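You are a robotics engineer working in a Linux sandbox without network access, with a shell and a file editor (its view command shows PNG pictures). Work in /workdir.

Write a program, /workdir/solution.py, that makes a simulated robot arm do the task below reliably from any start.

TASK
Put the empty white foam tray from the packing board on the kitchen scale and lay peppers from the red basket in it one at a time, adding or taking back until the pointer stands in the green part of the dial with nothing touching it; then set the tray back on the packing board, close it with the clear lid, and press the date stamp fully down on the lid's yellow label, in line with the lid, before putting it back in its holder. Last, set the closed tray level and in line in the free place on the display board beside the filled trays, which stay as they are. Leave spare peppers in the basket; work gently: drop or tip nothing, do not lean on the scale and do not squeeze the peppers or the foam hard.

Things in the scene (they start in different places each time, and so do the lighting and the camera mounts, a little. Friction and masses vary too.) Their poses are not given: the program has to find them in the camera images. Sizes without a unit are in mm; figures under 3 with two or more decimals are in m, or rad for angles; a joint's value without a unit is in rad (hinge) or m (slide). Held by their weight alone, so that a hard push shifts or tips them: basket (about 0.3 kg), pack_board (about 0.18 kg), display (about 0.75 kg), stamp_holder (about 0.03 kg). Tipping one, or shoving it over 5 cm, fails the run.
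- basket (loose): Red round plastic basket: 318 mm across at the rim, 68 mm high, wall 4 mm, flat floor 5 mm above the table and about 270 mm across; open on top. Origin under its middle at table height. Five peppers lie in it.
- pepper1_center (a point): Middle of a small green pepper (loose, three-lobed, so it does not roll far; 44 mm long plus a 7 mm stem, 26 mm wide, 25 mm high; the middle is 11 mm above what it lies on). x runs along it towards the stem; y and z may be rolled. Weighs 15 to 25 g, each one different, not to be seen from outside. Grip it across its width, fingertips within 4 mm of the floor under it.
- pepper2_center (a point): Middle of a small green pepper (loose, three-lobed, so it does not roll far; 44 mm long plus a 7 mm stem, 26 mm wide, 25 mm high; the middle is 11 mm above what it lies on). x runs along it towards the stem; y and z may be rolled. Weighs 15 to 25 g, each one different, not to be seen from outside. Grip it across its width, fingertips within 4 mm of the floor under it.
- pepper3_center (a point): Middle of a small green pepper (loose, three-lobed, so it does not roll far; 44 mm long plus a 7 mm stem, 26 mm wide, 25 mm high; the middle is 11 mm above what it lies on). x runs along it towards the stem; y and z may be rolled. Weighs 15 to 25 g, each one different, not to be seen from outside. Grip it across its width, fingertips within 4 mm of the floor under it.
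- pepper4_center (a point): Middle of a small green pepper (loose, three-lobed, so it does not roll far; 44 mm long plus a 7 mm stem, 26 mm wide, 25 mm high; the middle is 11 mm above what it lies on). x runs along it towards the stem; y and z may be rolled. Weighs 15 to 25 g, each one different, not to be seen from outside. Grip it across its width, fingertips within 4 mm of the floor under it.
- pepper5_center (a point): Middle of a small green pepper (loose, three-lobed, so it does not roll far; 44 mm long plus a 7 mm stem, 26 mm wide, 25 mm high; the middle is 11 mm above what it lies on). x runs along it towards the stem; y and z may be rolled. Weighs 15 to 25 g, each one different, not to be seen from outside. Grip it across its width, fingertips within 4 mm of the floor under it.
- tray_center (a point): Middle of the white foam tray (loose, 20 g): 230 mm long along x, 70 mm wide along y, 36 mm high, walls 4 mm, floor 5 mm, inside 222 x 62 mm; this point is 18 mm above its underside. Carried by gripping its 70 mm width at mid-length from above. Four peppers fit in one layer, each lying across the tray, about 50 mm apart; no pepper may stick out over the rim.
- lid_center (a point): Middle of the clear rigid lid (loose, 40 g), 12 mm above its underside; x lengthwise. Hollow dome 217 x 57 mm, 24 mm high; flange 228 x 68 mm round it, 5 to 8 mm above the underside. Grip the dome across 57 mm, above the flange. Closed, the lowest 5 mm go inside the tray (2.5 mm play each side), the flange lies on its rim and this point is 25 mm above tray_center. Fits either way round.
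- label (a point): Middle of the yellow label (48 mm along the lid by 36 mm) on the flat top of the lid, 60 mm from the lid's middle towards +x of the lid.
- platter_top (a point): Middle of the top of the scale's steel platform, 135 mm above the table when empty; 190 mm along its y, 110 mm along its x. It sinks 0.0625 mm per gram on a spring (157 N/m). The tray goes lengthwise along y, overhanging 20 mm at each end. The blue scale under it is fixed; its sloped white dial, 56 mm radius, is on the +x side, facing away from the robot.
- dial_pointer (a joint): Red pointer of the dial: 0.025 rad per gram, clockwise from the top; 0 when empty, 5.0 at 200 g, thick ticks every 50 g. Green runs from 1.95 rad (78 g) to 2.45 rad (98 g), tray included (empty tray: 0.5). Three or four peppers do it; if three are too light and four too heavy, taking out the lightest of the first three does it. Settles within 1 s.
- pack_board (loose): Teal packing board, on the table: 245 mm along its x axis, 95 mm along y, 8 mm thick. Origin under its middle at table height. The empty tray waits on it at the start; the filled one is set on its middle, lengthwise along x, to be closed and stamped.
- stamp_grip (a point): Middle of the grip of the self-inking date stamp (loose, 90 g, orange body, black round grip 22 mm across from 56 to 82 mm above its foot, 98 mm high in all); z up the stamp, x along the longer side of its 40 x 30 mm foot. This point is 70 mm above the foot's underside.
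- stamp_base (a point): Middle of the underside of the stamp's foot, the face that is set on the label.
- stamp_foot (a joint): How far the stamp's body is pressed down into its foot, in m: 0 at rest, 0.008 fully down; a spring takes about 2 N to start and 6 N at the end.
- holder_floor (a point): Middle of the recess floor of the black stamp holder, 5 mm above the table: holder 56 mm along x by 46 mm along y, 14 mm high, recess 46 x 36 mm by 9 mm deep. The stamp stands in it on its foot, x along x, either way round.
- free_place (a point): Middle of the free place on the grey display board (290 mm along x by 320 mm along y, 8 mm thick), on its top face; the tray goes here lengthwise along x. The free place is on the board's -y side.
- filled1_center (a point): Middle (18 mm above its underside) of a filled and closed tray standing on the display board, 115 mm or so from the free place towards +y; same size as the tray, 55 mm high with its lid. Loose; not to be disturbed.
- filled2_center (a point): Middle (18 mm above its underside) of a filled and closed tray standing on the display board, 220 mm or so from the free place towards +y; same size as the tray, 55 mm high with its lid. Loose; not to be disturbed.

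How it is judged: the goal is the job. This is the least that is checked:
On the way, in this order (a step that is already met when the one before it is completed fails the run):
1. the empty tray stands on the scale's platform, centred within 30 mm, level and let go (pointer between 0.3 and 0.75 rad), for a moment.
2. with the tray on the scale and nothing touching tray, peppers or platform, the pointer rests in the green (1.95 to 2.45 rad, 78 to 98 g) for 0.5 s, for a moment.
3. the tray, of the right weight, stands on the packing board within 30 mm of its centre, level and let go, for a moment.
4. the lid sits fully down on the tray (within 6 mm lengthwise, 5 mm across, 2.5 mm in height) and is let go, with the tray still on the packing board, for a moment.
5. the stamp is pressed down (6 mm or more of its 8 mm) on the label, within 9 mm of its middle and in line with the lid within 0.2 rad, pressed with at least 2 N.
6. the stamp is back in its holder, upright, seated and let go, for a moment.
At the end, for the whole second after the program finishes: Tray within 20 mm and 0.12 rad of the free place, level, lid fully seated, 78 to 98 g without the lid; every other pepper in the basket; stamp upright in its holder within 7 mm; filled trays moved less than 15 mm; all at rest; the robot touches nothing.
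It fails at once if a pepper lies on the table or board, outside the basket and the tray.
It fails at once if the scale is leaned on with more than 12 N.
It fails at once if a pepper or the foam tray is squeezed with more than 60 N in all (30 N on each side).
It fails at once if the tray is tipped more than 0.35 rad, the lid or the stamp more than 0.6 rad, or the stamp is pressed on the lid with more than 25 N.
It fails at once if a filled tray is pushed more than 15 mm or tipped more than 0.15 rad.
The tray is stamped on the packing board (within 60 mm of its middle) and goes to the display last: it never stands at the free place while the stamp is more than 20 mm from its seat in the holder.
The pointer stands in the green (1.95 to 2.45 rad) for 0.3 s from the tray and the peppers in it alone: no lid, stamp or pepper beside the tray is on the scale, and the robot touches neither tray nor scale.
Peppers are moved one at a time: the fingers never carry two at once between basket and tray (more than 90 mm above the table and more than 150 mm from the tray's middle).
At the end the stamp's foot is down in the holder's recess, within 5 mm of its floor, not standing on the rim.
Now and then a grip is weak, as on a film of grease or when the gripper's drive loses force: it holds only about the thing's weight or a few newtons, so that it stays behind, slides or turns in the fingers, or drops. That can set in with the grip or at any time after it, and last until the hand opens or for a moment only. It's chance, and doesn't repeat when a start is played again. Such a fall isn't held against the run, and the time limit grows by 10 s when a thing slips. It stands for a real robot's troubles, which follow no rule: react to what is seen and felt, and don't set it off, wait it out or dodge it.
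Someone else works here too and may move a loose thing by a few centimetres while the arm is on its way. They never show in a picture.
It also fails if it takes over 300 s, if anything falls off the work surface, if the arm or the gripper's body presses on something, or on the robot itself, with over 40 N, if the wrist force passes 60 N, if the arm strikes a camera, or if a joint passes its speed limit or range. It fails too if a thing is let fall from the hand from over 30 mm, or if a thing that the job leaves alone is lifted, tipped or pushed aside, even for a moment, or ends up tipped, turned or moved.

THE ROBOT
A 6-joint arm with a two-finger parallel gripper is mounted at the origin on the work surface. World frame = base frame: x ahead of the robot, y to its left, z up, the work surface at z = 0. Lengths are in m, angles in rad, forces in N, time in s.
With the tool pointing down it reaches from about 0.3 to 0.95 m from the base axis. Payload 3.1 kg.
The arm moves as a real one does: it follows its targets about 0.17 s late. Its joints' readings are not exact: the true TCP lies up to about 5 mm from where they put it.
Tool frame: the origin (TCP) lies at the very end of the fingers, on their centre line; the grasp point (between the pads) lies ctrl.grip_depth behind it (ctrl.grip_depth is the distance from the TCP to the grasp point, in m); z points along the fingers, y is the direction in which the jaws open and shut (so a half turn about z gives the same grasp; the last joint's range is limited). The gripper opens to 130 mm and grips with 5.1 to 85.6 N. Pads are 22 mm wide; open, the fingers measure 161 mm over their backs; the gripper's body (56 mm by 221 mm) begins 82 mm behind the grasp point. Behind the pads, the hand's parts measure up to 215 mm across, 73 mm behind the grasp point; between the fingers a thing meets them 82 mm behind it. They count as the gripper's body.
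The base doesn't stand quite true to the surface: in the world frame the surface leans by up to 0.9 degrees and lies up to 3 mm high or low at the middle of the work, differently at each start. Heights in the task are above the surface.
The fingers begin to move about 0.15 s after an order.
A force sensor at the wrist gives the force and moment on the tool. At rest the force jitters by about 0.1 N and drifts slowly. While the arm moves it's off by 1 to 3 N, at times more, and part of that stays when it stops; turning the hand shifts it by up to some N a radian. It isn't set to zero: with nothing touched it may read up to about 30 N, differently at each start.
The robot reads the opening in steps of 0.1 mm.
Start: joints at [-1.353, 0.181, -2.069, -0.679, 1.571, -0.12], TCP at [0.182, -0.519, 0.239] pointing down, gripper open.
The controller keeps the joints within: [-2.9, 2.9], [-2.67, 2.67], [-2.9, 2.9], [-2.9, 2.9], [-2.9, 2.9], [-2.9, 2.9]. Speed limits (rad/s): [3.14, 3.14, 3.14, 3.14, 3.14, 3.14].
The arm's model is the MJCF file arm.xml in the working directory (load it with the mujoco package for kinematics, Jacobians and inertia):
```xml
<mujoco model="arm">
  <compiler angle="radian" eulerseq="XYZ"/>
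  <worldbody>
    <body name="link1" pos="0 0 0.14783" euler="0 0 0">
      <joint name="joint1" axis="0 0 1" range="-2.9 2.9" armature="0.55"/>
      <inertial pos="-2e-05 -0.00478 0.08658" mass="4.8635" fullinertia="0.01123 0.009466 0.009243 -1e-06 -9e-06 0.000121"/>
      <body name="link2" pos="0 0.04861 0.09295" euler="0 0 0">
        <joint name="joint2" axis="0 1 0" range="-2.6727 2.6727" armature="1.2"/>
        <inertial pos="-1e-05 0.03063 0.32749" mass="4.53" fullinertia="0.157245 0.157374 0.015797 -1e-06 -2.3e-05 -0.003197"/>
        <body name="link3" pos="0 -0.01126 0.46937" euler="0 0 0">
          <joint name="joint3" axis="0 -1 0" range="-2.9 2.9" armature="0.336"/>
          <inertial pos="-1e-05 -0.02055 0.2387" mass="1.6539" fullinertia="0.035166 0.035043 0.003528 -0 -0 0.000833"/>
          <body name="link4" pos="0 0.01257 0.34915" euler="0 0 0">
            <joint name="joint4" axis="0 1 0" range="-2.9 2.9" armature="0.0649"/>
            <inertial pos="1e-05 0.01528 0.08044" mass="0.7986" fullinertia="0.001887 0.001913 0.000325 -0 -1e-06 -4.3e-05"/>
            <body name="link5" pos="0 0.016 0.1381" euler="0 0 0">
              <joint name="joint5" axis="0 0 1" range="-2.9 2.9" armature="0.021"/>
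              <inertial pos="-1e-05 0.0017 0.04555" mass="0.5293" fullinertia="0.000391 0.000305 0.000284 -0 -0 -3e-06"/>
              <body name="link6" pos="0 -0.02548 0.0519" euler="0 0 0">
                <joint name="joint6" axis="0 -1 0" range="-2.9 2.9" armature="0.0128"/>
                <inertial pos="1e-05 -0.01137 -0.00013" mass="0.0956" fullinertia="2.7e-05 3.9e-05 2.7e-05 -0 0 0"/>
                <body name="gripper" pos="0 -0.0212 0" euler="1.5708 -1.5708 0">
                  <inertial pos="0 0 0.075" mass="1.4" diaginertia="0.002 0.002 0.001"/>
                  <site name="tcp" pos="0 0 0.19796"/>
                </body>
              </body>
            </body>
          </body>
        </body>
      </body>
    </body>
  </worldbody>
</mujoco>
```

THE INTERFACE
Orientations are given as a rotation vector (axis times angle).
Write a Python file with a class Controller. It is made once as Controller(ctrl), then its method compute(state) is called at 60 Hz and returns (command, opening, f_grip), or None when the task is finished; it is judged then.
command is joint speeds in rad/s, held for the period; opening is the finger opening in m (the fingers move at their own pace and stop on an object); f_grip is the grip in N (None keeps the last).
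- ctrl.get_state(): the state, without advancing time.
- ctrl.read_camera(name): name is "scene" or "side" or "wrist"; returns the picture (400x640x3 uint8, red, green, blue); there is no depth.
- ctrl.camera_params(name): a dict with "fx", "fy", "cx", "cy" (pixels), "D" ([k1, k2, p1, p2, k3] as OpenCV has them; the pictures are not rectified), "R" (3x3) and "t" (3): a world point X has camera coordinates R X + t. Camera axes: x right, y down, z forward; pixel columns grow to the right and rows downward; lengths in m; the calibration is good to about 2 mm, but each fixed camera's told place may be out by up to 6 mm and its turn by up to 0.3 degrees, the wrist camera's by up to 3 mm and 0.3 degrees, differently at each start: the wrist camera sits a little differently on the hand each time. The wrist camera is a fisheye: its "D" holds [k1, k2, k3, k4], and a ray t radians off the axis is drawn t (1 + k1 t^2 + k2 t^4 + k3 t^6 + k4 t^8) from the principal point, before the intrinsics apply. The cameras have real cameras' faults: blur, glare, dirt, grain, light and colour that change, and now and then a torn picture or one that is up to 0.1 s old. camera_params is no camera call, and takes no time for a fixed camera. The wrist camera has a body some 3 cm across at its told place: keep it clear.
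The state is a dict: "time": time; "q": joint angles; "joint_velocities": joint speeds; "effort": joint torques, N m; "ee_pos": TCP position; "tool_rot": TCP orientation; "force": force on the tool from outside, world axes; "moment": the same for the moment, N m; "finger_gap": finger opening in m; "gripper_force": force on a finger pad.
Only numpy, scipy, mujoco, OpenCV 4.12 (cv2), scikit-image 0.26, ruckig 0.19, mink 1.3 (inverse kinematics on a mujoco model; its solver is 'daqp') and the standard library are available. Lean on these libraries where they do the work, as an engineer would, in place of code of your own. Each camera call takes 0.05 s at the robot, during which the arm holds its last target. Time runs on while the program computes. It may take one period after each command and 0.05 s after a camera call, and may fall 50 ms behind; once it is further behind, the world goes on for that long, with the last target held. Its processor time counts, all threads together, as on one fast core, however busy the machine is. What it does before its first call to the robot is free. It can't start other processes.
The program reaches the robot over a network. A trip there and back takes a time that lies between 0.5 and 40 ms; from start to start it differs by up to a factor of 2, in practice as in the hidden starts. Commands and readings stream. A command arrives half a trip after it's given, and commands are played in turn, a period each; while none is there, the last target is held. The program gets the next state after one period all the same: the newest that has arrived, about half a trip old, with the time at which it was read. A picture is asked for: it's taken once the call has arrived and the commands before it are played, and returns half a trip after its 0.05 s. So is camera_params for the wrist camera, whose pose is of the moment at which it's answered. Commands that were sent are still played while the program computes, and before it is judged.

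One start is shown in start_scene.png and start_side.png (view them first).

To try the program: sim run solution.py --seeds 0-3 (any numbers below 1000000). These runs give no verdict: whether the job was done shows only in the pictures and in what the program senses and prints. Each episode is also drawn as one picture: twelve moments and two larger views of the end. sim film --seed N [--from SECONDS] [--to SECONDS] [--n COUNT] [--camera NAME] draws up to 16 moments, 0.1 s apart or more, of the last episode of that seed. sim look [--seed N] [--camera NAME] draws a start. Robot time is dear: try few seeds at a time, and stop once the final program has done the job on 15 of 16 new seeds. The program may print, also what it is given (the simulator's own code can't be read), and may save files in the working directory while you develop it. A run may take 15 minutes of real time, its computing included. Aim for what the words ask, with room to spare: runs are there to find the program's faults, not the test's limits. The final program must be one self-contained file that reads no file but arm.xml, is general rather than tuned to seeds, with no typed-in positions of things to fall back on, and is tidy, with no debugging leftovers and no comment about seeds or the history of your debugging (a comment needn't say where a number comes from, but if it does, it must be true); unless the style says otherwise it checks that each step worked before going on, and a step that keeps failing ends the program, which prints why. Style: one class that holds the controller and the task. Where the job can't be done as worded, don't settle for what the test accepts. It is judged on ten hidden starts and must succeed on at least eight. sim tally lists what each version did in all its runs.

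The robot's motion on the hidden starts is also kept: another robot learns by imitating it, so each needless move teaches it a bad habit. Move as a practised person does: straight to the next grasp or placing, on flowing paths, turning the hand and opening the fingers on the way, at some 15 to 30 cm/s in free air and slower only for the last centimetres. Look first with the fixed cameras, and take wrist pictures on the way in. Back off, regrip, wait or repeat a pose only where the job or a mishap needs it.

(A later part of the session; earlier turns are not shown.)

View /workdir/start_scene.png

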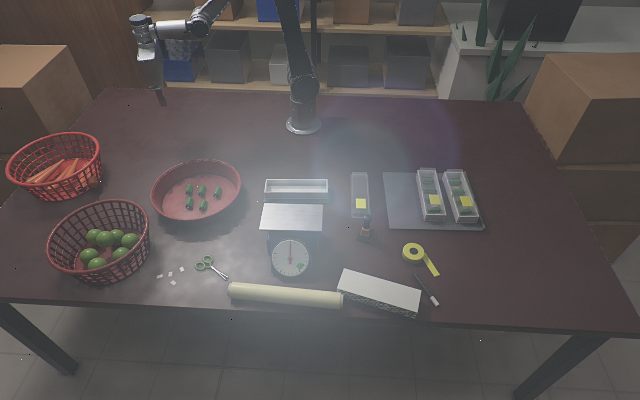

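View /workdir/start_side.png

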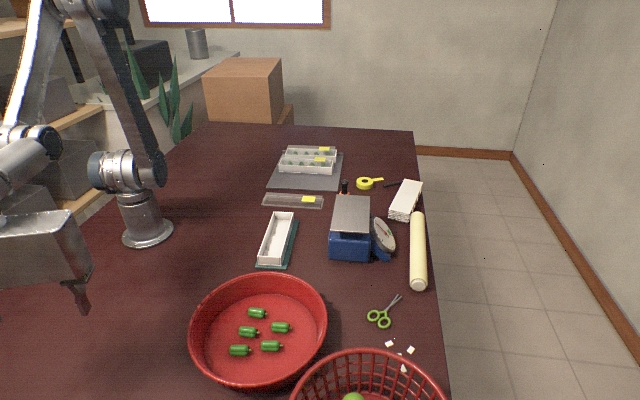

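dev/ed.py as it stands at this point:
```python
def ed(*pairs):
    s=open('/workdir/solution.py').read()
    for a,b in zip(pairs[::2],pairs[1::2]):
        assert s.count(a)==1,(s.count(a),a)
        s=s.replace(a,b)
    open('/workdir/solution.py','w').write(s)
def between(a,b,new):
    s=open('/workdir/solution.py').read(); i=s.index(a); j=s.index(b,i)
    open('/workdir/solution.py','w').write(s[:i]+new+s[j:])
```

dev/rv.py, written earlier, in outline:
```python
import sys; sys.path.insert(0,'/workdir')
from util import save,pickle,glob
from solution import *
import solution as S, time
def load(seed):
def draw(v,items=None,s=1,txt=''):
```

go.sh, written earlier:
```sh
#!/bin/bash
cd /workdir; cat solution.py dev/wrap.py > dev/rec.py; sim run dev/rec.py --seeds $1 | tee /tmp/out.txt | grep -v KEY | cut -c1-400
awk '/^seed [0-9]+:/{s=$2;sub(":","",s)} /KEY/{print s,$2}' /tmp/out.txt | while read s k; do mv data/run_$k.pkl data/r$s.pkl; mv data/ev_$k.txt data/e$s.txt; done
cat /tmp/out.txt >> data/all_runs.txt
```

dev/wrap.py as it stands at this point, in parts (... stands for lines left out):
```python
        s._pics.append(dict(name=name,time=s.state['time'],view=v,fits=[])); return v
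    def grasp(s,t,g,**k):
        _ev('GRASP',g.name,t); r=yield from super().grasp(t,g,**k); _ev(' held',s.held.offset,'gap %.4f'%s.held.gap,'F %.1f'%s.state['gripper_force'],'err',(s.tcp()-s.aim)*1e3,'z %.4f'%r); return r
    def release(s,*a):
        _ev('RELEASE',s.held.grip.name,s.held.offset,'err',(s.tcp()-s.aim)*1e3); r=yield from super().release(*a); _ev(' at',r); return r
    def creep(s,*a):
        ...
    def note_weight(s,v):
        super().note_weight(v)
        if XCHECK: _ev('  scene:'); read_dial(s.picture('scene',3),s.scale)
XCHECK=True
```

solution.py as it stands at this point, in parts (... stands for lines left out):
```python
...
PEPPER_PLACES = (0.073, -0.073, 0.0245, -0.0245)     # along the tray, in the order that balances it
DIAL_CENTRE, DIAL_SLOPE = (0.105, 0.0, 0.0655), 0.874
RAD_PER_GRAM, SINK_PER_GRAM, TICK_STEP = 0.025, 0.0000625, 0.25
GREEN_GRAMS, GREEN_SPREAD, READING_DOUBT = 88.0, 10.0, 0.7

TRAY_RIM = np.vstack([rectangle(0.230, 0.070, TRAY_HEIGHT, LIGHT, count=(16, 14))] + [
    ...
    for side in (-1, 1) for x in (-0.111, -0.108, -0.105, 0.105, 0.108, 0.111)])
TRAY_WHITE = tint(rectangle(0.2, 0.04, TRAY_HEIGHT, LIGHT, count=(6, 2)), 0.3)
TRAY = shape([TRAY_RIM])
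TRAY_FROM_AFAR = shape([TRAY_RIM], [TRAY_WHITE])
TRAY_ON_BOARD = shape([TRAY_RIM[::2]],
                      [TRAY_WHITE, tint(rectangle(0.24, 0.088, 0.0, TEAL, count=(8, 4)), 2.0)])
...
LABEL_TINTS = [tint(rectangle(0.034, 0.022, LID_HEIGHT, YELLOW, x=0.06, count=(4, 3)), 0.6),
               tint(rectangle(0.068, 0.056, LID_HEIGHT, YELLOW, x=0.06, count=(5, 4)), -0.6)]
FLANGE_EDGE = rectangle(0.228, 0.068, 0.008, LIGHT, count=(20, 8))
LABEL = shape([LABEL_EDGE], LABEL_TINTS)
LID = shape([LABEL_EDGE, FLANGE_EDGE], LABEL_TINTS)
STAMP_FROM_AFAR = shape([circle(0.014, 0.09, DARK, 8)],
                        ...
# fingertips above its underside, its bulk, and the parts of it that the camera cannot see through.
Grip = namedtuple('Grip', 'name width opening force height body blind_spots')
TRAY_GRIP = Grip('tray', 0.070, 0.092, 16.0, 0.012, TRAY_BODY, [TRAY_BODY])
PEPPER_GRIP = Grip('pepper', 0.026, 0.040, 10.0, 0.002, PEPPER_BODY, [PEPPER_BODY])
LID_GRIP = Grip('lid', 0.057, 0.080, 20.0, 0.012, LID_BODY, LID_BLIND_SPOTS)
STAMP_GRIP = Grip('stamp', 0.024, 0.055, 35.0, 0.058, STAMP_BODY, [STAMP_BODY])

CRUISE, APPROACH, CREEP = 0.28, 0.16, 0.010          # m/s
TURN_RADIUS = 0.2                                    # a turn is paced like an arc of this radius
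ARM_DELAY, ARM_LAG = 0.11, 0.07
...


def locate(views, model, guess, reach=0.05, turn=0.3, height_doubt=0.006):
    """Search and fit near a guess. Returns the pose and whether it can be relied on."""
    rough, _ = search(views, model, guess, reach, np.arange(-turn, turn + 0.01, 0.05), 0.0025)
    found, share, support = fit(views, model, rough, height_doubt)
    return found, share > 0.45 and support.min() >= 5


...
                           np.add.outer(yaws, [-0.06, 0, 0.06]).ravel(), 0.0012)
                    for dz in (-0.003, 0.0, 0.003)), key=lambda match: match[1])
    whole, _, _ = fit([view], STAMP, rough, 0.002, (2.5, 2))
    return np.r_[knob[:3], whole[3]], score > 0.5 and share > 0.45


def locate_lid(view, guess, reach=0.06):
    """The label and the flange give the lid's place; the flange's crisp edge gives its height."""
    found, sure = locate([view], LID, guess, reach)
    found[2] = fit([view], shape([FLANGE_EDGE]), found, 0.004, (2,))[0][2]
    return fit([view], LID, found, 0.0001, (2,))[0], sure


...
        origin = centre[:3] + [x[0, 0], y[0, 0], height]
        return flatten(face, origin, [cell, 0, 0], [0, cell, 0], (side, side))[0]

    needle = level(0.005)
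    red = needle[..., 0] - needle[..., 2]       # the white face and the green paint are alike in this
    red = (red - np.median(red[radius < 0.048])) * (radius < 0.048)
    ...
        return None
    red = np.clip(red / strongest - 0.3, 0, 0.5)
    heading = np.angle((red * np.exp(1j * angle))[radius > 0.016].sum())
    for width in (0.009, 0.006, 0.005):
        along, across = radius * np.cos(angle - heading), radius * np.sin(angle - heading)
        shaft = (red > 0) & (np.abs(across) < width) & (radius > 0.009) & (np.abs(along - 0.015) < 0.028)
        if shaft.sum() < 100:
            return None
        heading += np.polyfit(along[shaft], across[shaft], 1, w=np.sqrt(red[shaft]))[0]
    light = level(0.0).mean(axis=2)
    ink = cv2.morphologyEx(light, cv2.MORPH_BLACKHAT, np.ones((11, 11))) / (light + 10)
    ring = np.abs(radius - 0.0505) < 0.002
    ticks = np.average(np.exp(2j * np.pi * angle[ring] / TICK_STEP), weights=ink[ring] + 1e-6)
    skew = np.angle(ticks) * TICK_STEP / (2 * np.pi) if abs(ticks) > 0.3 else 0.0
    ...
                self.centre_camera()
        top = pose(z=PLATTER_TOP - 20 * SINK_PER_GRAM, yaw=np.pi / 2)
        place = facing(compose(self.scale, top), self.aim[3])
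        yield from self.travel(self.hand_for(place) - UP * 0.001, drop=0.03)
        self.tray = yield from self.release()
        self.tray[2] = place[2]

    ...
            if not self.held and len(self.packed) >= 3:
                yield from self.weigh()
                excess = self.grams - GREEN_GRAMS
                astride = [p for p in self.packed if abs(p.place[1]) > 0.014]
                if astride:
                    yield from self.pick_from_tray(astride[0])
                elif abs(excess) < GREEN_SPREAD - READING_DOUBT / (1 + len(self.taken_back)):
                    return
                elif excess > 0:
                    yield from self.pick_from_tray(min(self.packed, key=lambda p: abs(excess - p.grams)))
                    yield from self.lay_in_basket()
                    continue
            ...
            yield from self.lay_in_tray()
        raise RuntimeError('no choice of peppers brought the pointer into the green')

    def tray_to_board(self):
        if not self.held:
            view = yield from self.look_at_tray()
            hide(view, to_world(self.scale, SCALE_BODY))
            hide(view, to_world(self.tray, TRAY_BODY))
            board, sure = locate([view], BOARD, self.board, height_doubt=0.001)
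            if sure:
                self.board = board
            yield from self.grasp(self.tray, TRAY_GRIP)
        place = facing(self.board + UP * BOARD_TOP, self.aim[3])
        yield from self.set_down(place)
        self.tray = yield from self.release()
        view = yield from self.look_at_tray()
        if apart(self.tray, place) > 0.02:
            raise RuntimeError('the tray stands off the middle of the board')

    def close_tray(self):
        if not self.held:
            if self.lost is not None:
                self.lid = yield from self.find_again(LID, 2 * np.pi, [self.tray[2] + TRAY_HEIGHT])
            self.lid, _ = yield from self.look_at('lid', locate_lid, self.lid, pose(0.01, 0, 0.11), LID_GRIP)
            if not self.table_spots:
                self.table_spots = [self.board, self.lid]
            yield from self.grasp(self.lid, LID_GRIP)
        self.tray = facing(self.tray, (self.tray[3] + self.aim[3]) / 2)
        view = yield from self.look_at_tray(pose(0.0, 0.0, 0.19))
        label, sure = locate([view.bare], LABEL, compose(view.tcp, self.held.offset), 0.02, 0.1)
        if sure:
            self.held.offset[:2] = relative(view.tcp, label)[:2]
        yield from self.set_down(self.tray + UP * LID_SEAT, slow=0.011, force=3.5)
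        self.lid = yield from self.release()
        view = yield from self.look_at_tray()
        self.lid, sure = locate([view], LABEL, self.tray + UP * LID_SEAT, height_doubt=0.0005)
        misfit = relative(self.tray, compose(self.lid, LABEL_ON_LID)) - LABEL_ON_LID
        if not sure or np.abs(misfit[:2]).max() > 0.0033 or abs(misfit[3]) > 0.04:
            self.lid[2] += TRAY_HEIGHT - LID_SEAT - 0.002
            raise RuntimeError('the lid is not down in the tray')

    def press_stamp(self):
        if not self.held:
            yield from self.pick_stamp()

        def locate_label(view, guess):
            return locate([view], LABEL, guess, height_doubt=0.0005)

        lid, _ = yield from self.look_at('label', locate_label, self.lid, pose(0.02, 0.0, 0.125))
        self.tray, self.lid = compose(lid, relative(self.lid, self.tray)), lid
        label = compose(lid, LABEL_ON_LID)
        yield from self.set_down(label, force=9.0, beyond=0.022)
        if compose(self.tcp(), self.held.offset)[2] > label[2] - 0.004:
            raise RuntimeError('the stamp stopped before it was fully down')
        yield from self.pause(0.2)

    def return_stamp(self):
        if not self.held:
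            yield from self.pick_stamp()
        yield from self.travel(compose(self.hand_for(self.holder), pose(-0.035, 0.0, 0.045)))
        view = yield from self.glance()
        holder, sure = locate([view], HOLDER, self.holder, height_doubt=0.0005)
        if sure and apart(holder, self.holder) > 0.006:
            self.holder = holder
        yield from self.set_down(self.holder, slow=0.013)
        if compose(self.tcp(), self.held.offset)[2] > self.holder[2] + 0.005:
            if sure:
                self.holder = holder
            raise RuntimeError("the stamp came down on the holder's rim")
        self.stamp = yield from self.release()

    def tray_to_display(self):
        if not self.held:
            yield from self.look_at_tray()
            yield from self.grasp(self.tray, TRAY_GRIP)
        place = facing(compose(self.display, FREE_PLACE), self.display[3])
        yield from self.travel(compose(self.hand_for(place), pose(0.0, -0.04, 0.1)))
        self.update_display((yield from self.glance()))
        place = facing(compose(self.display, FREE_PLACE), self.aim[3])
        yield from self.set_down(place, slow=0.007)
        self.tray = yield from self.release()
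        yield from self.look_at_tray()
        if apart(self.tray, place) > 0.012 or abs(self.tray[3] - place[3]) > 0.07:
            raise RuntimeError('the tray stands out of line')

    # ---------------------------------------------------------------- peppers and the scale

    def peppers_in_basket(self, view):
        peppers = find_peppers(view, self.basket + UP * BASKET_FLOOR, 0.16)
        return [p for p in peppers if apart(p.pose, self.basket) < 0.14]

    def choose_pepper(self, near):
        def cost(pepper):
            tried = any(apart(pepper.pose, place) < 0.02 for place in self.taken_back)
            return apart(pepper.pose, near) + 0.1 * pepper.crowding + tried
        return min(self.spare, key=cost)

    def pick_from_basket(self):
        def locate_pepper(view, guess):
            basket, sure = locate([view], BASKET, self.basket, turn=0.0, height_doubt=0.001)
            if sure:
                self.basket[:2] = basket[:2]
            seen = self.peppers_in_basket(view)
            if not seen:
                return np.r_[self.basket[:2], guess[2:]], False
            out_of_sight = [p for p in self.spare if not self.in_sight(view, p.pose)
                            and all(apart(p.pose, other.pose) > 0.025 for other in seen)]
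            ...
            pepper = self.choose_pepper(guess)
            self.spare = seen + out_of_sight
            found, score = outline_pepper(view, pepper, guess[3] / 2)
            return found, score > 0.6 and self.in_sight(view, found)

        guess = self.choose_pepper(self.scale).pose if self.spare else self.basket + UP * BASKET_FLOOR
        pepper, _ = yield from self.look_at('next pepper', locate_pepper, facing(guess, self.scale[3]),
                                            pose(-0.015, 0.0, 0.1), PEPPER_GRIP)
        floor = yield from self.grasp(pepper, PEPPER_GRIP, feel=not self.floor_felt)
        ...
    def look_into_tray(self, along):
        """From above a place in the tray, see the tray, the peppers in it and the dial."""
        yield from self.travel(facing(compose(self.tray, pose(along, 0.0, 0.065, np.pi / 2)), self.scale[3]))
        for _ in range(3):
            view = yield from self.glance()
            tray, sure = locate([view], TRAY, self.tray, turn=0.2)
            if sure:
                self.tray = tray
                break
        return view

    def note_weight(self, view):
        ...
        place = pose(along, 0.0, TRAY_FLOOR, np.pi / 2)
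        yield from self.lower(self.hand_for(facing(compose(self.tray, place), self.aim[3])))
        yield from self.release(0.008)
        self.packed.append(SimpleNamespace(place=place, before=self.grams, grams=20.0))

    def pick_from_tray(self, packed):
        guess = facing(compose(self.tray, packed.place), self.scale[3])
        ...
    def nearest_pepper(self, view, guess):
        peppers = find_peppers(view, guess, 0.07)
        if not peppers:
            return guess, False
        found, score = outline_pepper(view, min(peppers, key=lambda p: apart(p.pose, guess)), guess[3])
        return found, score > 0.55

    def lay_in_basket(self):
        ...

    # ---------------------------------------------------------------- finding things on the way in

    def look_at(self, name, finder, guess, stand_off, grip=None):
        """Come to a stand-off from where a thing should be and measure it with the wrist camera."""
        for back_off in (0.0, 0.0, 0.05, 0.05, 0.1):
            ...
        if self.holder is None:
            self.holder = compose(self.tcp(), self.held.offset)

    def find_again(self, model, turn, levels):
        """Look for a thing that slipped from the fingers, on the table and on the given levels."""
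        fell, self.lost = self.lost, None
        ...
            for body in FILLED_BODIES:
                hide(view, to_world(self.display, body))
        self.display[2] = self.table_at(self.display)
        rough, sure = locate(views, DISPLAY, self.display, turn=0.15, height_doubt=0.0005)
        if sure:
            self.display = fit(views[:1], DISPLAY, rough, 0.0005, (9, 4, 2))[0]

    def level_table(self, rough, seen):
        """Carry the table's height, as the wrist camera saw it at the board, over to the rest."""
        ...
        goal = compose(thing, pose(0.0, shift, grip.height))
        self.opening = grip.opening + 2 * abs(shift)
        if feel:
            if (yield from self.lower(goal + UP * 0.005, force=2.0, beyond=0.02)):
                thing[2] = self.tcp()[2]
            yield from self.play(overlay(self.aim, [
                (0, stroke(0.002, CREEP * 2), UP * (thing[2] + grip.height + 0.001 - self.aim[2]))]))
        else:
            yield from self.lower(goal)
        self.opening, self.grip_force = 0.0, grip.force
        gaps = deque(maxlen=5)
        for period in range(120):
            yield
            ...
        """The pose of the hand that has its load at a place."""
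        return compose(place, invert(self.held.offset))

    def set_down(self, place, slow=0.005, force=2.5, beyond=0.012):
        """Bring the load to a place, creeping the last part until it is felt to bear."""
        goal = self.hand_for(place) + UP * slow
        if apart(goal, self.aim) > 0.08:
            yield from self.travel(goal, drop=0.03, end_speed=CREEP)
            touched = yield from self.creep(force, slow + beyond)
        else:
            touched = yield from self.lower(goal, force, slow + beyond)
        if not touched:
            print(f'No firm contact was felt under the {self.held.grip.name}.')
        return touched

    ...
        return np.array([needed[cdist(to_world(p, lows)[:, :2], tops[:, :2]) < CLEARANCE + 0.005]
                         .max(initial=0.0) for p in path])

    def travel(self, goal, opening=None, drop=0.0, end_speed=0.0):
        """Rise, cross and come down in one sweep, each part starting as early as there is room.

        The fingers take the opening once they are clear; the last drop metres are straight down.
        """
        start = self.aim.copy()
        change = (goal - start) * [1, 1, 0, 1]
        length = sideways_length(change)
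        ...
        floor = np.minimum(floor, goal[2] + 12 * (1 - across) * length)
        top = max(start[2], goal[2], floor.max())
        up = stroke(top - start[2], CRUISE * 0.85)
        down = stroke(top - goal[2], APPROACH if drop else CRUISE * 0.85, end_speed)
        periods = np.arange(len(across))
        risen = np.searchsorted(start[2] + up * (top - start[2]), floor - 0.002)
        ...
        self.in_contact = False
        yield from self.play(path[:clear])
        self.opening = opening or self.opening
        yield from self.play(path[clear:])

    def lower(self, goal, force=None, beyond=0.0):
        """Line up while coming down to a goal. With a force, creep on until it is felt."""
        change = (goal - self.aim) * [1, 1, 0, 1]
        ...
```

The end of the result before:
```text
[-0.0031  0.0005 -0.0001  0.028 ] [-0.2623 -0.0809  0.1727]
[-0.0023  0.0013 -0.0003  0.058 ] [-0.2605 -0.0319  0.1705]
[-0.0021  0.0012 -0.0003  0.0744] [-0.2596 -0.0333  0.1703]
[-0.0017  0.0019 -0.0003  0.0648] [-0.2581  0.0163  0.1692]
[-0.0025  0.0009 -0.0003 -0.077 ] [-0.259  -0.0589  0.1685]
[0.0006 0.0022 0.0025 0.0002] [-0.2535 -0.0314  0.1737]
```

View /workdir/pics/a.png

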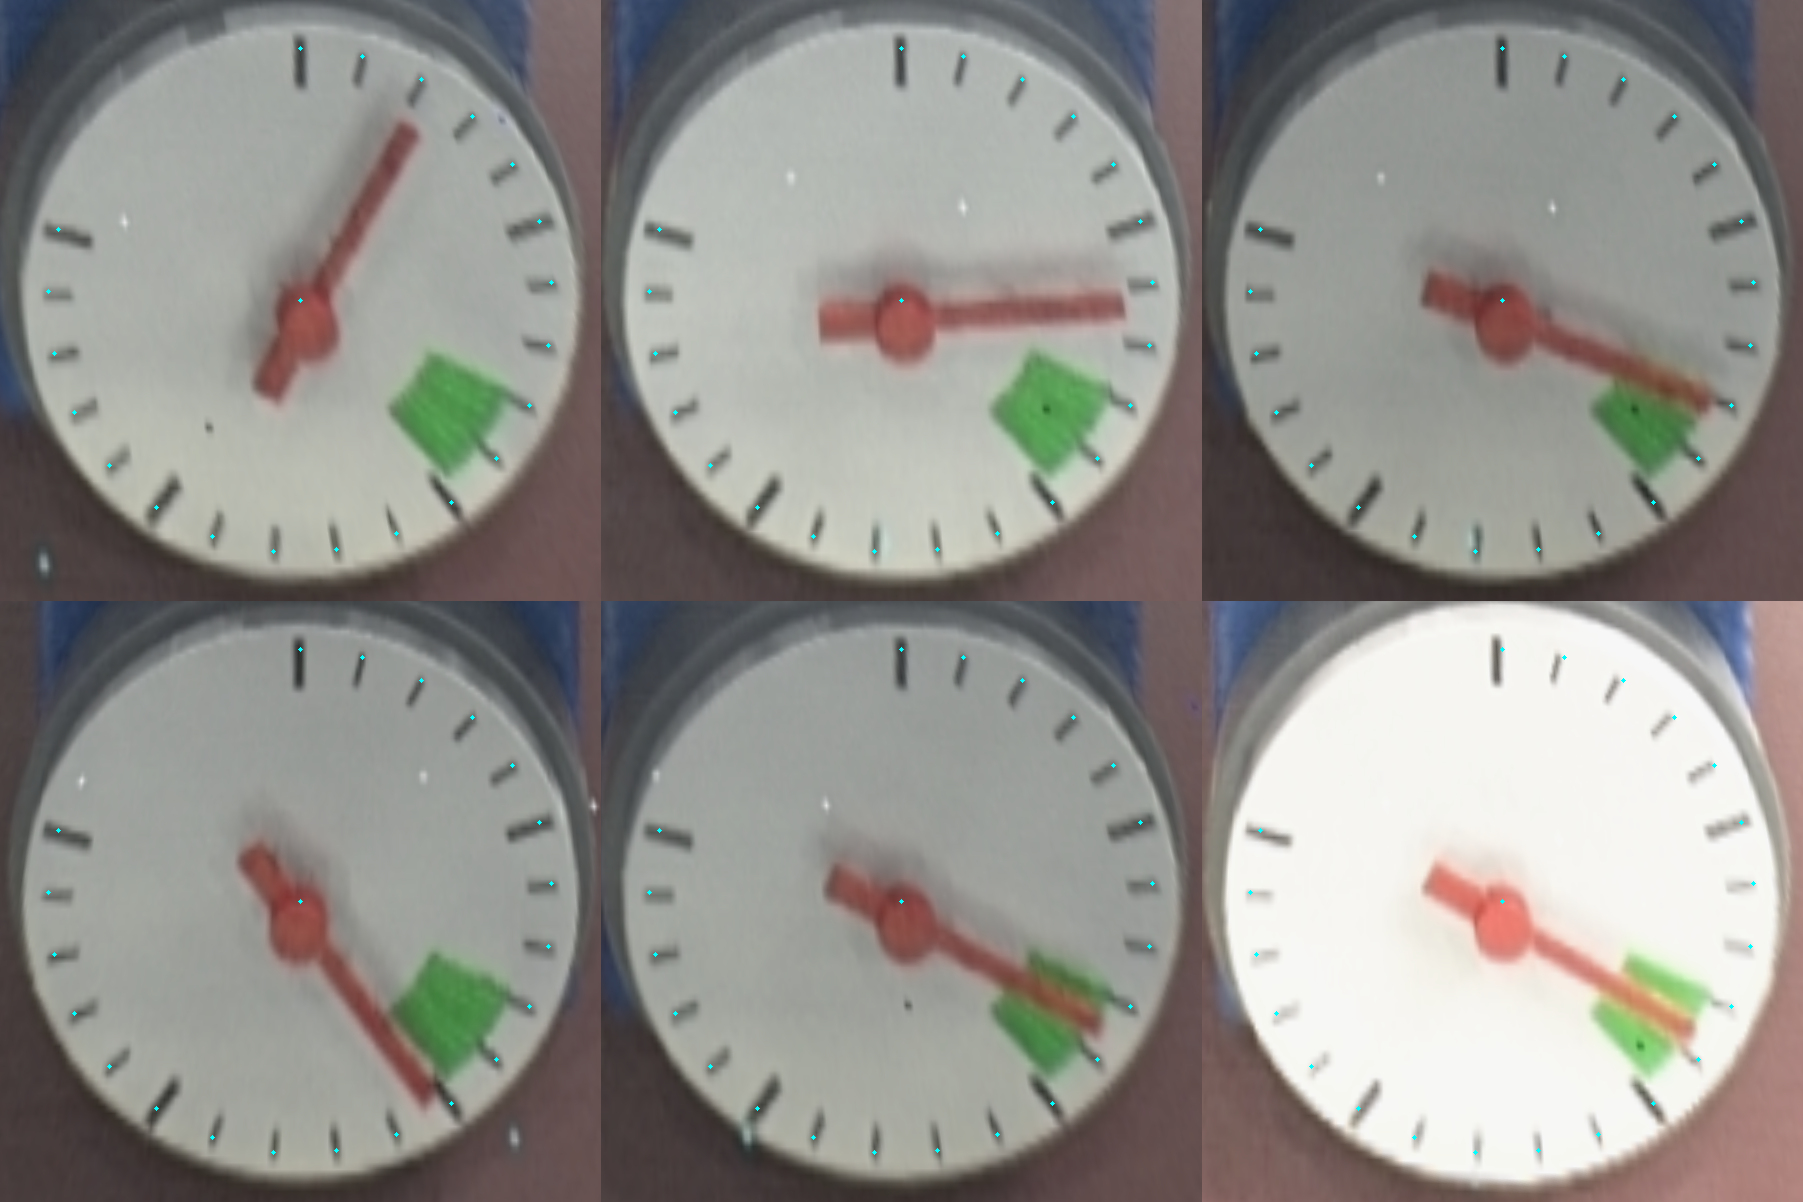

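```bash
cd /workdir/dev; python - <<'E'
from ed import *
between("    needle = level(0.005)","    for width in (0.009","""    needle = level(0.0027)
    inner = radius < 0.042
    red = needle[..., 0] - needle[..., 1:].max(axis=2)
    red = (red - np.median(red[inner])) * inner
    if share < 0.5 or np.percentile(red, 99.5) < 10:
        return None
    red = np.clip(red / np.percentile(red, 99.5) - 0.3, 0, None)
    heading = np.angle((red * np.exp(1j * angle))[radius > 0.018].sum())
    # The white face and the green paint are about alike in green light, and the pointer is dark.
    dark = (np.median(needle[inner, 1]) - needle[..., 1]) * inner
    dark = np.clip(dark / np.percentile(dark, 99.5) - 0.35, 0, 0.5)
""")
ed("shaft = (red > 0) & (np.abs(across) < width) & (radius > 0.009) & (np.abs(along - 0.015) < 0.028)","shaft = (dark > 0) & (np.abs(across) < width) & (np.abs(along) > 0.008) & (along > -0.015)",
"w=np.sqrt(red[shaft])","w=np.sqrt(dark[shaft])","(0.009, 0.006, 0.005)","(0.007, 0.005, 0.005)","np.abs(radius - 0.0505) < 0.002","np.abs(radius - 0.0495) < 0.002")
E
cat > t8.py <<'E'
from rv import *
import inspect
src=inspect.getsource(S.read_dial)
for name,s2 in (('G',src),('Gshort',src.replace('(along > -0.015)','(along > -0.015)&(along<.025)')),('redshort',src.replace('(along > -0.015)','(along > -0.015)&(along<.025)').replace('(dark > 0)','(red>0)').replace('dark[shaft]','red[shaft]'))):
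  exec(s2);print(name)
  for s in sys.argv[1:]:
    pics,log=load(s)
    print(*[v.name[0]+'%.2f'%(read_dial(v,v.dial) or -1) for v in pics if hasattr(v,'dial')])
E
python t8.py 1 0
```

```text
G
w20.03 w37.10 w60.67 w79.11 w78.74 w78.70 w100.30 w100.29 w82.65 w82.67
w19.91 s19.87 w37.81 s37.77 w62.78 s61.50 w84.85 s83.41 w84.66 s83.55
Gshort
w19.75 w36.86 w60.49 w78.61 w78.37 w78.46 w100.80 w100.84 w83.09 w82.89
w19.73 s19.94 w37.75 s37.76 w62.64 s61.09 w84.64 s83.90 w84.52 s84.32
redshort
w19.91 w37.17 w61.08 w78.19 w78.10 w78.15 w100.51 w100.53 w82.82 w82.63
w19.59 s19.85 w37.71 s38.16 w62.64 s62.13 w84.70 s84.10 w84.50 s84.87
```

```bash
cd /workdir/dev; python - <<'E'
from ed import *
ed("    # The white face and the green paint are about alike in green light, and the pointer is dark.\n","",
"dark = np.clip(dark / np.percentile(dark, 99.5) - 0.35, 0, 0.5)","weight = np.clip(dark / np.percentile(dark, 99.5) - 0.35, 0, 0.5) + np.minimum(red, 0.5)",
"        shaft = (dark > 0) & (np.abs(across) < width) & (np.abs(along) > 0.008) & (along > -0.015)",
"""        # The raised hub and the stretch over the green paint would bend the line.
        shaft = ((weight > 0) & (np.abs(across) < width)
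                 & (np.abs(along) > 0.008) & (np.abs(along - 0.005) < 0.02))""","dark[shaft]","weight[shaft]",
"88.0, 10.0, 0.7","88.0, 10.0, 1.0",
"0.026, 0.040, 10.0, 0.002","0.025, 0.040, 8.0, 0.002","0.024, 0.055, 35.0, 0.058","0.024, 0.055, 30.0, 0.054","0.28, 0.16, 0.010","0.28, 0.15, 0.010",
'''Returns the pose and whether it can be relied on."""''','''"""''',"near a guess. ","near a guess.",
"    return found, share > 0.45 and support.min() >= 5","    return Match(found, share, support.min() >= 5)",
"    return np.r_[knob[:3], whole[3]], score > 0.5 and share > 0.45","    return Match(np.r_[knob[:3], whole[3]], share, score > 0.5)",
"""    found, sure = locate([view], LID, guess, reach)
    found[2] = fit([view], shape([FLANGE_EDGE]), found, 0.004, (2,))[0][2]
    return fit([view], LID, found, 0.0001, (2,))[0], sure""","""    found, share, pinned = locate([view], LID, guess, reach)
    flange, flange_share, _ = fit([view], FLANGE, found, 0.004, (2,))
    found[2] = flange[2]
    return Match(fit([view], LID, found, 0.0001, (2,))[0], max(share, flange_share), pinned)""",
"LABEL = shape(","FLANGE = shape([FLANGE_EDGE])\nLABEL = shape(",
"TRAY_FROM_AFAR = ","TRAY_IN_HAND = shape([[[x, side * 0.035, TRAY_HEIGHT, 0, side, 0, *LIGHT]\n                       for side in (-1, 1) for x in np.linspace(0.02, 0.05, 10)]])\nTRAY_FROM_AFAR = ",
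"CRUISE, APPROACH","""# A thing as found: its pose, the share of its outline that lies on edges in the picture, and
# whether those edges fix the pose in every direction.
Match = namedtuple('Match', 'pose share pinned')

CRUISE, APPROACH""",
"return np.r_[self.basket[:2], guess[2:]], False","return Match(guess, 0.0, False)",
"return found, score > 0.6 and self.in_sight(view, found)","return Match(found, score / 1.4, self.in_sight(view, found) or apart(found, guess) > 0.03)",
"pepper, _ = yield from self.look_at('next pepper'","pepper, _ = yield from self.look_at('next pepper'",
"            return guess, False\n","            return Match(guess, 0.0, False)\n",
"        return found, score > 0.55","        return Match(found, score / 1.3, True)",
"""        for _ in range(3):
            view = yield from self.glance()
            tray, sure = locate([view], TRAY, self.tray, turn=0.2)
            if sure:
                self.tray = tray
                break
        return view""","""        view = yield from self.glance()
        tray = locate([view], TRAY, self.tray, turn=0.2)
        if tray.pinned and tray.share > 0.78:
            self.tray = tray.pose
        return view""",
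"        self.packed.append(SimpleNamespace(place=place, before=self.grams, grams=20.0))","        self.packed.append(SimpleNamespace(place=place, before=self.grams, grams=20.0))\n        self.tray[2] -= 20 * SINK_PER_GRAM",
"""        yield from self.travel(self.hand_for(place) - UP * 0.001, drop=0.03)
""","""        yield from self.travel(self.hand_for(place) + UP * 0.03)
        self.note_tray_slide(self.picture('wrist'))
        yield from self.lower(self.hand_for(place) - UP * 0.002)
""",
"""                astride = [p for p in self.packed if abs(p.place[1]) > 0.014]
""","""                astride = [p for p in self.packed if abs(p.place[1]) > 0.014]
                surplus = min(self.packed, key=lambda p: abs(excess - p.grams))
                no_better = excess > 0 and abs(excess - surplus.grams) > excess
                doubt = READING_DOUBT / (1 + len(self.taken_back) + no_better)
""",
"GREEN_SPREAD - READING_DOUBT / (1 + len(self.taken_back)):","GREEN_SPREAD - doubt:",
"self.pick_from_tray(min(self.packed, key=lambda p: abs(excess - p.grams)))","self.pick_from_tray(surplus)",
"""        rough, sure = locate(views, DISPLAY, self.display, turn=0.15, height_doubt=0.0005)
        if sure:
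            self.display = fit(views[:1], DISPLAY, rough, 0.0005, (9, 4, 2))[0]
""","""        rough = locate(views, DISPLAY, self.display, turn=0.15, height_doubt=0.0005)
        if rough.pinned and rough.share > 0.35:
            self.display = fit(views[:1], DISPLAY, rough.pose, 0.0005, (9, 4, 2))[0]

    def note_tray_slide(self, view):
        \"\"\"See from the width of its rim whether the tray has slid down in the fingers.\"\"\"
        expected = compose(view.tcp, self.held.offset)
        tray, share, _ = fit([view.bare], TRAY_IN_HAND, expected - UP * 0.006, 0.02, (8, 4, 2))
        if share > 0.7 and expected[2] - tray[2] > 0.004:
            self.held.offset[2] -= expected[2] - tray[2]
""")
between("    def tray_to_board","    # ---------------------------------------------------------------- peppers and",'''    def tray_to_board(self):
        if not self.held:
            view = yield from self.look_at_tray()
            hide(view, to_world(self.scale, SCALE_BODY))
            hide(view, to_world(self.tray, TRAY_BODY))
            board = locate([view], BOARD, self.board, height_doubt=0.001)
            if board.pinned and board.share > 0.5:
                self.board = board.pose
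            yield from self.grasp(self.tray, TRAY_GRIP)
        place = facing(self.board + UP * BOARD_TOP, self.aim[3])
        yield from self.set_down(place)
        self.tray = yield from self.release()
        yield from self.look_at_tray()
        if apart(self.tray, place) > 0.02:
            raise RuntimeError('the tray stands off the middle of the board')

    def close_tray(self):
        if not self.held:
            if self.lost is not None:
                self.lid = yield from self.find_again(LID, 2 * np.pi, [self.tray[2] + TRAY_HEIGHT])
            self.lid, _ = yield from self.look_at('lid', locate_lid, self.lid, pose(0.01, 0, 0.11), LID_GRIP)
            if not self.table_spots:
                self.table_spots = [self.board, self.lid]
            yield from self.grasp(self.lid, LID_GRIP)
        self.tray = facing(self.tray, (self.tray[3] + self.aim[3]) / 2)
        view = yield from self.look_at_tray(pose(0.0, 0.0, 0.19))
        label = locate([view.bare], LABEL, compose(view.tcp, self.held.offset), 0.02, 0.1)
        if label.pinned and label.share > 0.7:
            seen = relative(view.tcp, label.pose)
            self.held.offset[:2] = (compose(seen, LABEL_ON_LID) - LABEL_ON_LID)[:2]
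            if seen[2] < self.held.offset[2] - 0.003:
                self.held.offset[2] = seen[2]
        yield from self.set_down(self.tray + UP * LID_SEAT, slow=0.010, force=3.5)
        self.lid = yield from self.release()
        view = yield from self.look_at_tray()
        seated = self.lid[2] < self.tray[2] + LID_SEAT + 0.0035
        label = locate([view], LABEL, self.tray + UP * LID_SEAT, height_doubt=0.0005)
        if label.pinned and label.share > 0.55:
            self.lid = label.pose
            misfit = relative(self.tray, compose(self.lid, LABEL_ON_LID)) - LABEL_ON_LID
            seated = np.abs(misfit[:2]).max() < (0.0032 if seated else 0.002)
        if not seated:
            self.lid[2] += 0.003
            raise RuntimeError('the lid is not down in the tray')

    def press_stamp(self):
        def locate_label(view, guess):
            return locate([view], LABEL, guess, height_doubt=0.0005)

        if not self.held:
            yield from self.pick_stamp()
        lid, _ = yield from self.look_at('label', locate_label, self.lid, pose(0.02, 0.0, 0.125), known=True)
        if apart(lid, self.lid) > 0.005:
            self.tray = lid - UP * LID_SEAT
        self.lid = lid
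        label = compose(lid, LABEL_ON_LID)
        if not (yield from self.set_down(label, force=8.5, beyond=0.016)):
            self.stamp = np.r_[(yield from self.release())[:2], label[2:]]
            raise RuntimeError('the fingers slid down the stamp')
        if compose(self.tcp(), self.held.offset)[2] > label[2] + 0.002:
            raise RuntimeError('the stamp stopped before it was fully down')
        self.aim[2] -= 0.0006
        yield from self.pause(0.2)

    def return_stamp(self):
        if not self.held:
            yield from self.pick_stamp()
        yield from self.travel(compose(self.hand_for(self.holder), pose(-0.035, 0.0, 0.045)))
        holder = locate([(yield from self.glance())], HOLDER, self.holder, height_doubt=0.0005)
        seen = holder.pinned and holder.share > 0.65
        if seen and apart(holder.pose, self.holder) > 0.009:
            self.holder = holder.pose
        firm = yield from self.set_down(self.holder, slow=0.012)
        if compose(self.tcp(), self.held.offset)[2] > self.holder[2] + 0.007:
            if seen:
                self.holder = holder.pose
            raise RuntimeError("the stamp came down on the holder's rim")
        self.stamp = np.r_[(yield from self.release())[:2], self.holder[2:]]
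        if not firm:
            yield from self.look_at_stamp()
            if apart(self.stamp, self.holder) > 0.005:
                raise RuntimeError('the stamp does not stand in its holder')

    def tray_to_display(self):
        if not self.held:
            yield from self.look_at_tray()
            yield from self.grasp(self.tray, TRAY_GRIP)
        yield from self.travel(self.hand_for(compose(self.display, FREE_PLACE + pose(0.0, -0.04, 0.1))))
        view = yield from self.glance()
        self.note_tray_slide(view)
        self.update_display(view)
        place = compose(self.display, FREE_PLACE)
        yield from self.set_down(place, slow=0.006)
        self.tray = yield from self.release()
        yield from self.look_at_tray()
        if apart(self.tray, place) > 0.012 or abs(self.tray[3] - place[3]) > 0.07:
            raise RuntimeError('the tray stands out of line')

''')
between("    def look_at(self","    def find_again",'''    def look_at(self, name, finder, guess, stand_off, grip=None, known=False):
        """Come to a stand-off from where a thing should be and measure it with the wrist camera.

        A known thing has been placed or measured before: only a clear picture overrules that.
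        """
        viewpoints = [pose(), pose(), pose(0.03, 0.0, 0.06), pose(0.0, 0.02, 0.12)]
        misses = 0
        for _ in range(len(viewpoints) + 2):
            yield from self.travel(compose(guess, stand_off + viewpoints[misses]), grip and grip.opening)
            view = yield from self.glance()
            found, share, pinned = finder(view, guess)
            shift = apart(found, guess)
            if pinned and share > (0.45 if not known else 0.62 if shift < 0.006 else 0.75):
                if shift < 0.03:
                    return found, view
                guess, misses, known = found, 0, False
            elif known and misses and share < 0.75:
                return guess, view
            else:
                misses += 1
                if misses == len(viewpoints):
                    break
        raise RuntimeError(f'the {name} is not to be seen')

    def look_at_tray(self, stand_off=pose(0.012, 0.0, 0.125)):
        known = self.camera_centred and self.lost is None
        if self.lost is not None:
            self.tray = yield from self.find_again(TRAY_FROM_AFAR, np.pi, [self.scale[2] + PLATTER_TOP])
        self.tray, view = yield from self.look_at(
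            'tray', lambda view, guess: locate([view], TRAY, guess), self.tray, stand_off,
            None if self.held else TRAY_GRIP, known)
        return view

    def look_at_stamp(self):
        self.stamp, _ = yield from self.look_at('stamp', locate_stamp, self.stamp,
                                                pose(-0.015, 0.0, 0.135), STAMP_GRIP)

    def pick_stamp(self):
        if self.lost is not None:
            self.stamp = yield from self.find_again(KNOB, 0.1, [self.lid[2] + LID_HEIGHT])
        elif self.holder is None:
            self.stamp[2] = self.table_at(self.stamp) + HOLDER_FLOOR
        yield from self.look_at_stamp()
        yield from self.grasp(self.stamp, STAMP_GRIP)
        if self.holder is None:
            self.holder = compose(self.tcp(), self.held.offset)

''')
between("    def set_down","    def release",'''    def set_down(self, place, slow=0.005, force=2.5, beyond=0.012):
        """Bring the load to a place, creeping the last part; returns whether it was felt to bear."""
        goal = self.hand_for(place) + UP * slow
        if apart(goal, self.aim) > 0.08:
            yield from self.travel(goal, drop=0.03)
        else:
            yield from self.lower(goal, CREEP)
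        return (yield from self.creep(force, place[2] - self.held.offset[2] - beyond))

''')
between("    def lower(self","    def brake",'''    def lower(self, goal, end_speed=0.0):
        """Line up while coming down to a goal; returns whether the way was free."""
        change = (goal - self.aim) * [1, 1, 0, 1]
        depth = self.aim[2] - goal[2]
        across = stroke(sideways_length(change), APPROACH)
        down = stroke(abs(depth), APPROACH, end_speed)
        lined_up = np.searchsorted(down * abs(depth), abs(depth) - 0.035)
        path = overlay(self.aim, [(0, across, change), (max(0, len(across) - 7 - lined_up), down, -UP * depth)])
        return (yield from self.play(path, goal[2] + 0.05))

    def creep(self, force, bottom):
        """Sink slowly until the hand is pushed back with a force; returns whether it was."""
        readings = []
        while self.aim[2] > bottom:
            self.aim[2] -= CREEP * DT
            yield from self.pause(DT)
            readings.append(self.forces[-1])
            # The sensor only gives a fair zero once the arm has finished slowing down.
            zero = np.median(readings[10:22]) if len(readings) > 14 else np.median(self.forces) + 2.5
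            if min(readings[-2:]) - zero > force:
                self.in_contact = True
                self.aim[2] += CREEP * (ARM_DELAY + ARM_LAG) + 0.0006
                return True
        self.in_contact = True
        return False

    def play(self, path, watch_below=-np.inf):
        """Follow a path. Coming down under watch_below, shrink back from a bump and return False."""
        for self.aim in path:
            yield from self.pause(DT)
            if self.aim[2] < watch_below and self.velocity[2] < 0 \\
                    and self.forces[-1] - np.median(self.forces) > BUMP_FORCE:
                self.aim = np.r_[self.aim[:2], self.tcp()[2] + 0.004, self.aim[3]]
                self.in_contact = True
                yield from self.pause(0.4)
                return False
        return True

''')
ed("drop=0.0, end_speed=0.0):","drop=0.0):","APPROACH if drop else CRUISE * 0.85, end_speed)","*((APPROACH, CREEP) if drop else (CRUISE * 0.85,)))",
"are straight down.\n","are straight down\n        and end at creeping speed.\n",
"self.play(path[clear:])","self.play(path[clear:], goal[2] + drop)",
"TRIES = 4","BUMP_FORCE = 6.0\nTRIES = 4",
"""            if (yield from self.lower(goal + UP * 0.005, force=2.0, beyond=0.02)):
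""","""            if (yield from self.creep(2.0, goal[2] - 0.015)):
""","""        if feel:
""","""        if not (yield from self.lower(goal + UP * 0.005 * feel, CREEP * feel)):
            raise RuntimeError(f'the fingers met something on the way down to the {grip.name}')
        if feel:
""","""        else:
            yield from self.lower(goal)
""","")
E
sed -i 's/^XCHECK=True/XCHECK=False/' wrap.py
./go.sh 2; cat ../data/e2.txt | grep -vE "search|fit DIAL|BASKET|PEPPER"; python rv.py 2 "[i for i in range(len(pics)) if pics[i].time>30]"
```

View /workdir/pics/a.png

```text
seed 2: ran (11.81 s, 0.68 s of it while the program computed)
  peaks (forces smoothed over 0.04 s; joint_speed as a share of its limit): {'wrist_N': 2.23, 'joint_speed': 0.41}
  printed:
    Traceback (most recent call last):
      File "/workdir/dev/rec.py", line 1292, in compute
        try: r=super().compute(st)
               ~~~~~~~~~~~~~~~^^^^
      File "/workdir/dev/rec.py", line 555, in compute
        next(self.task)
        ~~~~^^^^^^^^^^^
      File "/workdir/dev/rec.py", line 574, in run
        yield from step()
      File "/workdir/dev/rec.py", line 653, in fill_tray
        yield from self.pick_from_basket()
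      File "/workdir/dev/rec.py", line 784, in pick_from_basket
        pepper, _ = yield from self.look_at('next pepper', locate_pepper, facing(guess, self.scale[3]),
                    ^^^^^^^^^^^^^^^^^^^^^^^^^^^^^^^^^^^^^^^^^^^^^^^^^^^^^^^^^^^^^^^^^^^^^^^^^^^^^^^^^^^
      File "/workdir/dev/rec.py", line 921, in look_at
        found, share, pinned = finder(view, guess)
                               ~~~~~~^^^^^^^^^^^^^
      File "/workdir/dev/rec.py", line 769, in locate_pepper
        basket, sure = locate([view], BASKET, self.basket, turn=0.0, height_doubt=0.001)
        ^^^^^^^^^^^^
    ValueError: too many values to unpack (expected 2)
seed 2 drawn, picture: /workdir/pics/film_18_2.png
1 run
  0.03   fit SCALE pic 1 [ 0.669   0.0341  0.0001 -0.1494] 0.88 [53. 24.]
  0.03   fit DISPLAY pic 1 [0.4436 0.5117 0.0004 0.0265] 0.83 [50. 56.]
  0.03   fit TRAY_ON_BOARD pic 1 [ 0.4531  0.0424  0.0063 -1.4636] 0.89 [21. 41.]
  0.03   fit LID pic 1 [ 0.4525  0.2578 -0.0034  0.0247] 0.81 [ 53. 109.]
  3.96   fit TRAY pic 2 [ 0.4494  0.04    0.0065 -1.4605] 1.00 [14. 32.]
  3.96 GRASP tray [ 0.4494  0.04    0.0065 -1.4605]
  5.47  held [-0.0006  0.     -0.0111  0.    ] gap 0.0701 F 16.0 err [-0.4379 -0.6314 -0.9126 -0.5362] z 0.0065
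  5.47   fit TRAY pic 3 [ 0.4483  0.0399  0.0055 -1.4599] 1.00 [ 0. 16.]
  7.15   fit TRAY_IN_HAND pic 4 [ 0.6607  0.0338  0.1608 -1.7084] 1.00 [ 0. 18.]
  7.81 RELEASE tray [-0.0006  0.     -0.0111  0.    ] err [ 0.3505 -0.2676  3.9724 -0.2305]
  8.11  at [ 0.6695  0.0339  0.131  -1.7204]
Traceback (most recent call last):
  File "/workdir/dev/rv.py", line 27, in <module>
    sheet([draw(pics[i],txt='%d t=%.1f'%(i,pics[i].time)) for i in idx if i<len(pics)],5 if len(idx)>16 else 4)
    ~~~~~^^^^^^^^^^^^^^^^^^^^^^^^^^^^^^^^^^^^^^^^^^^^^^^^^^^^^^^^^^^^^^^^^^^^^^^^^^^^^^^^^^^^^^^^^^^^^^^^^^^^^^
  File "/workdir/dev/rv.py", line 24, in sheet
    ims=ims+[ims[0]*0]*(-len(ims)%n);save(name,np.vstack([np.hstack(ims[i:i+n]) for i in range(0,len(ims),n)]))
             ~~~^^^
IndexError: list index out of range
```

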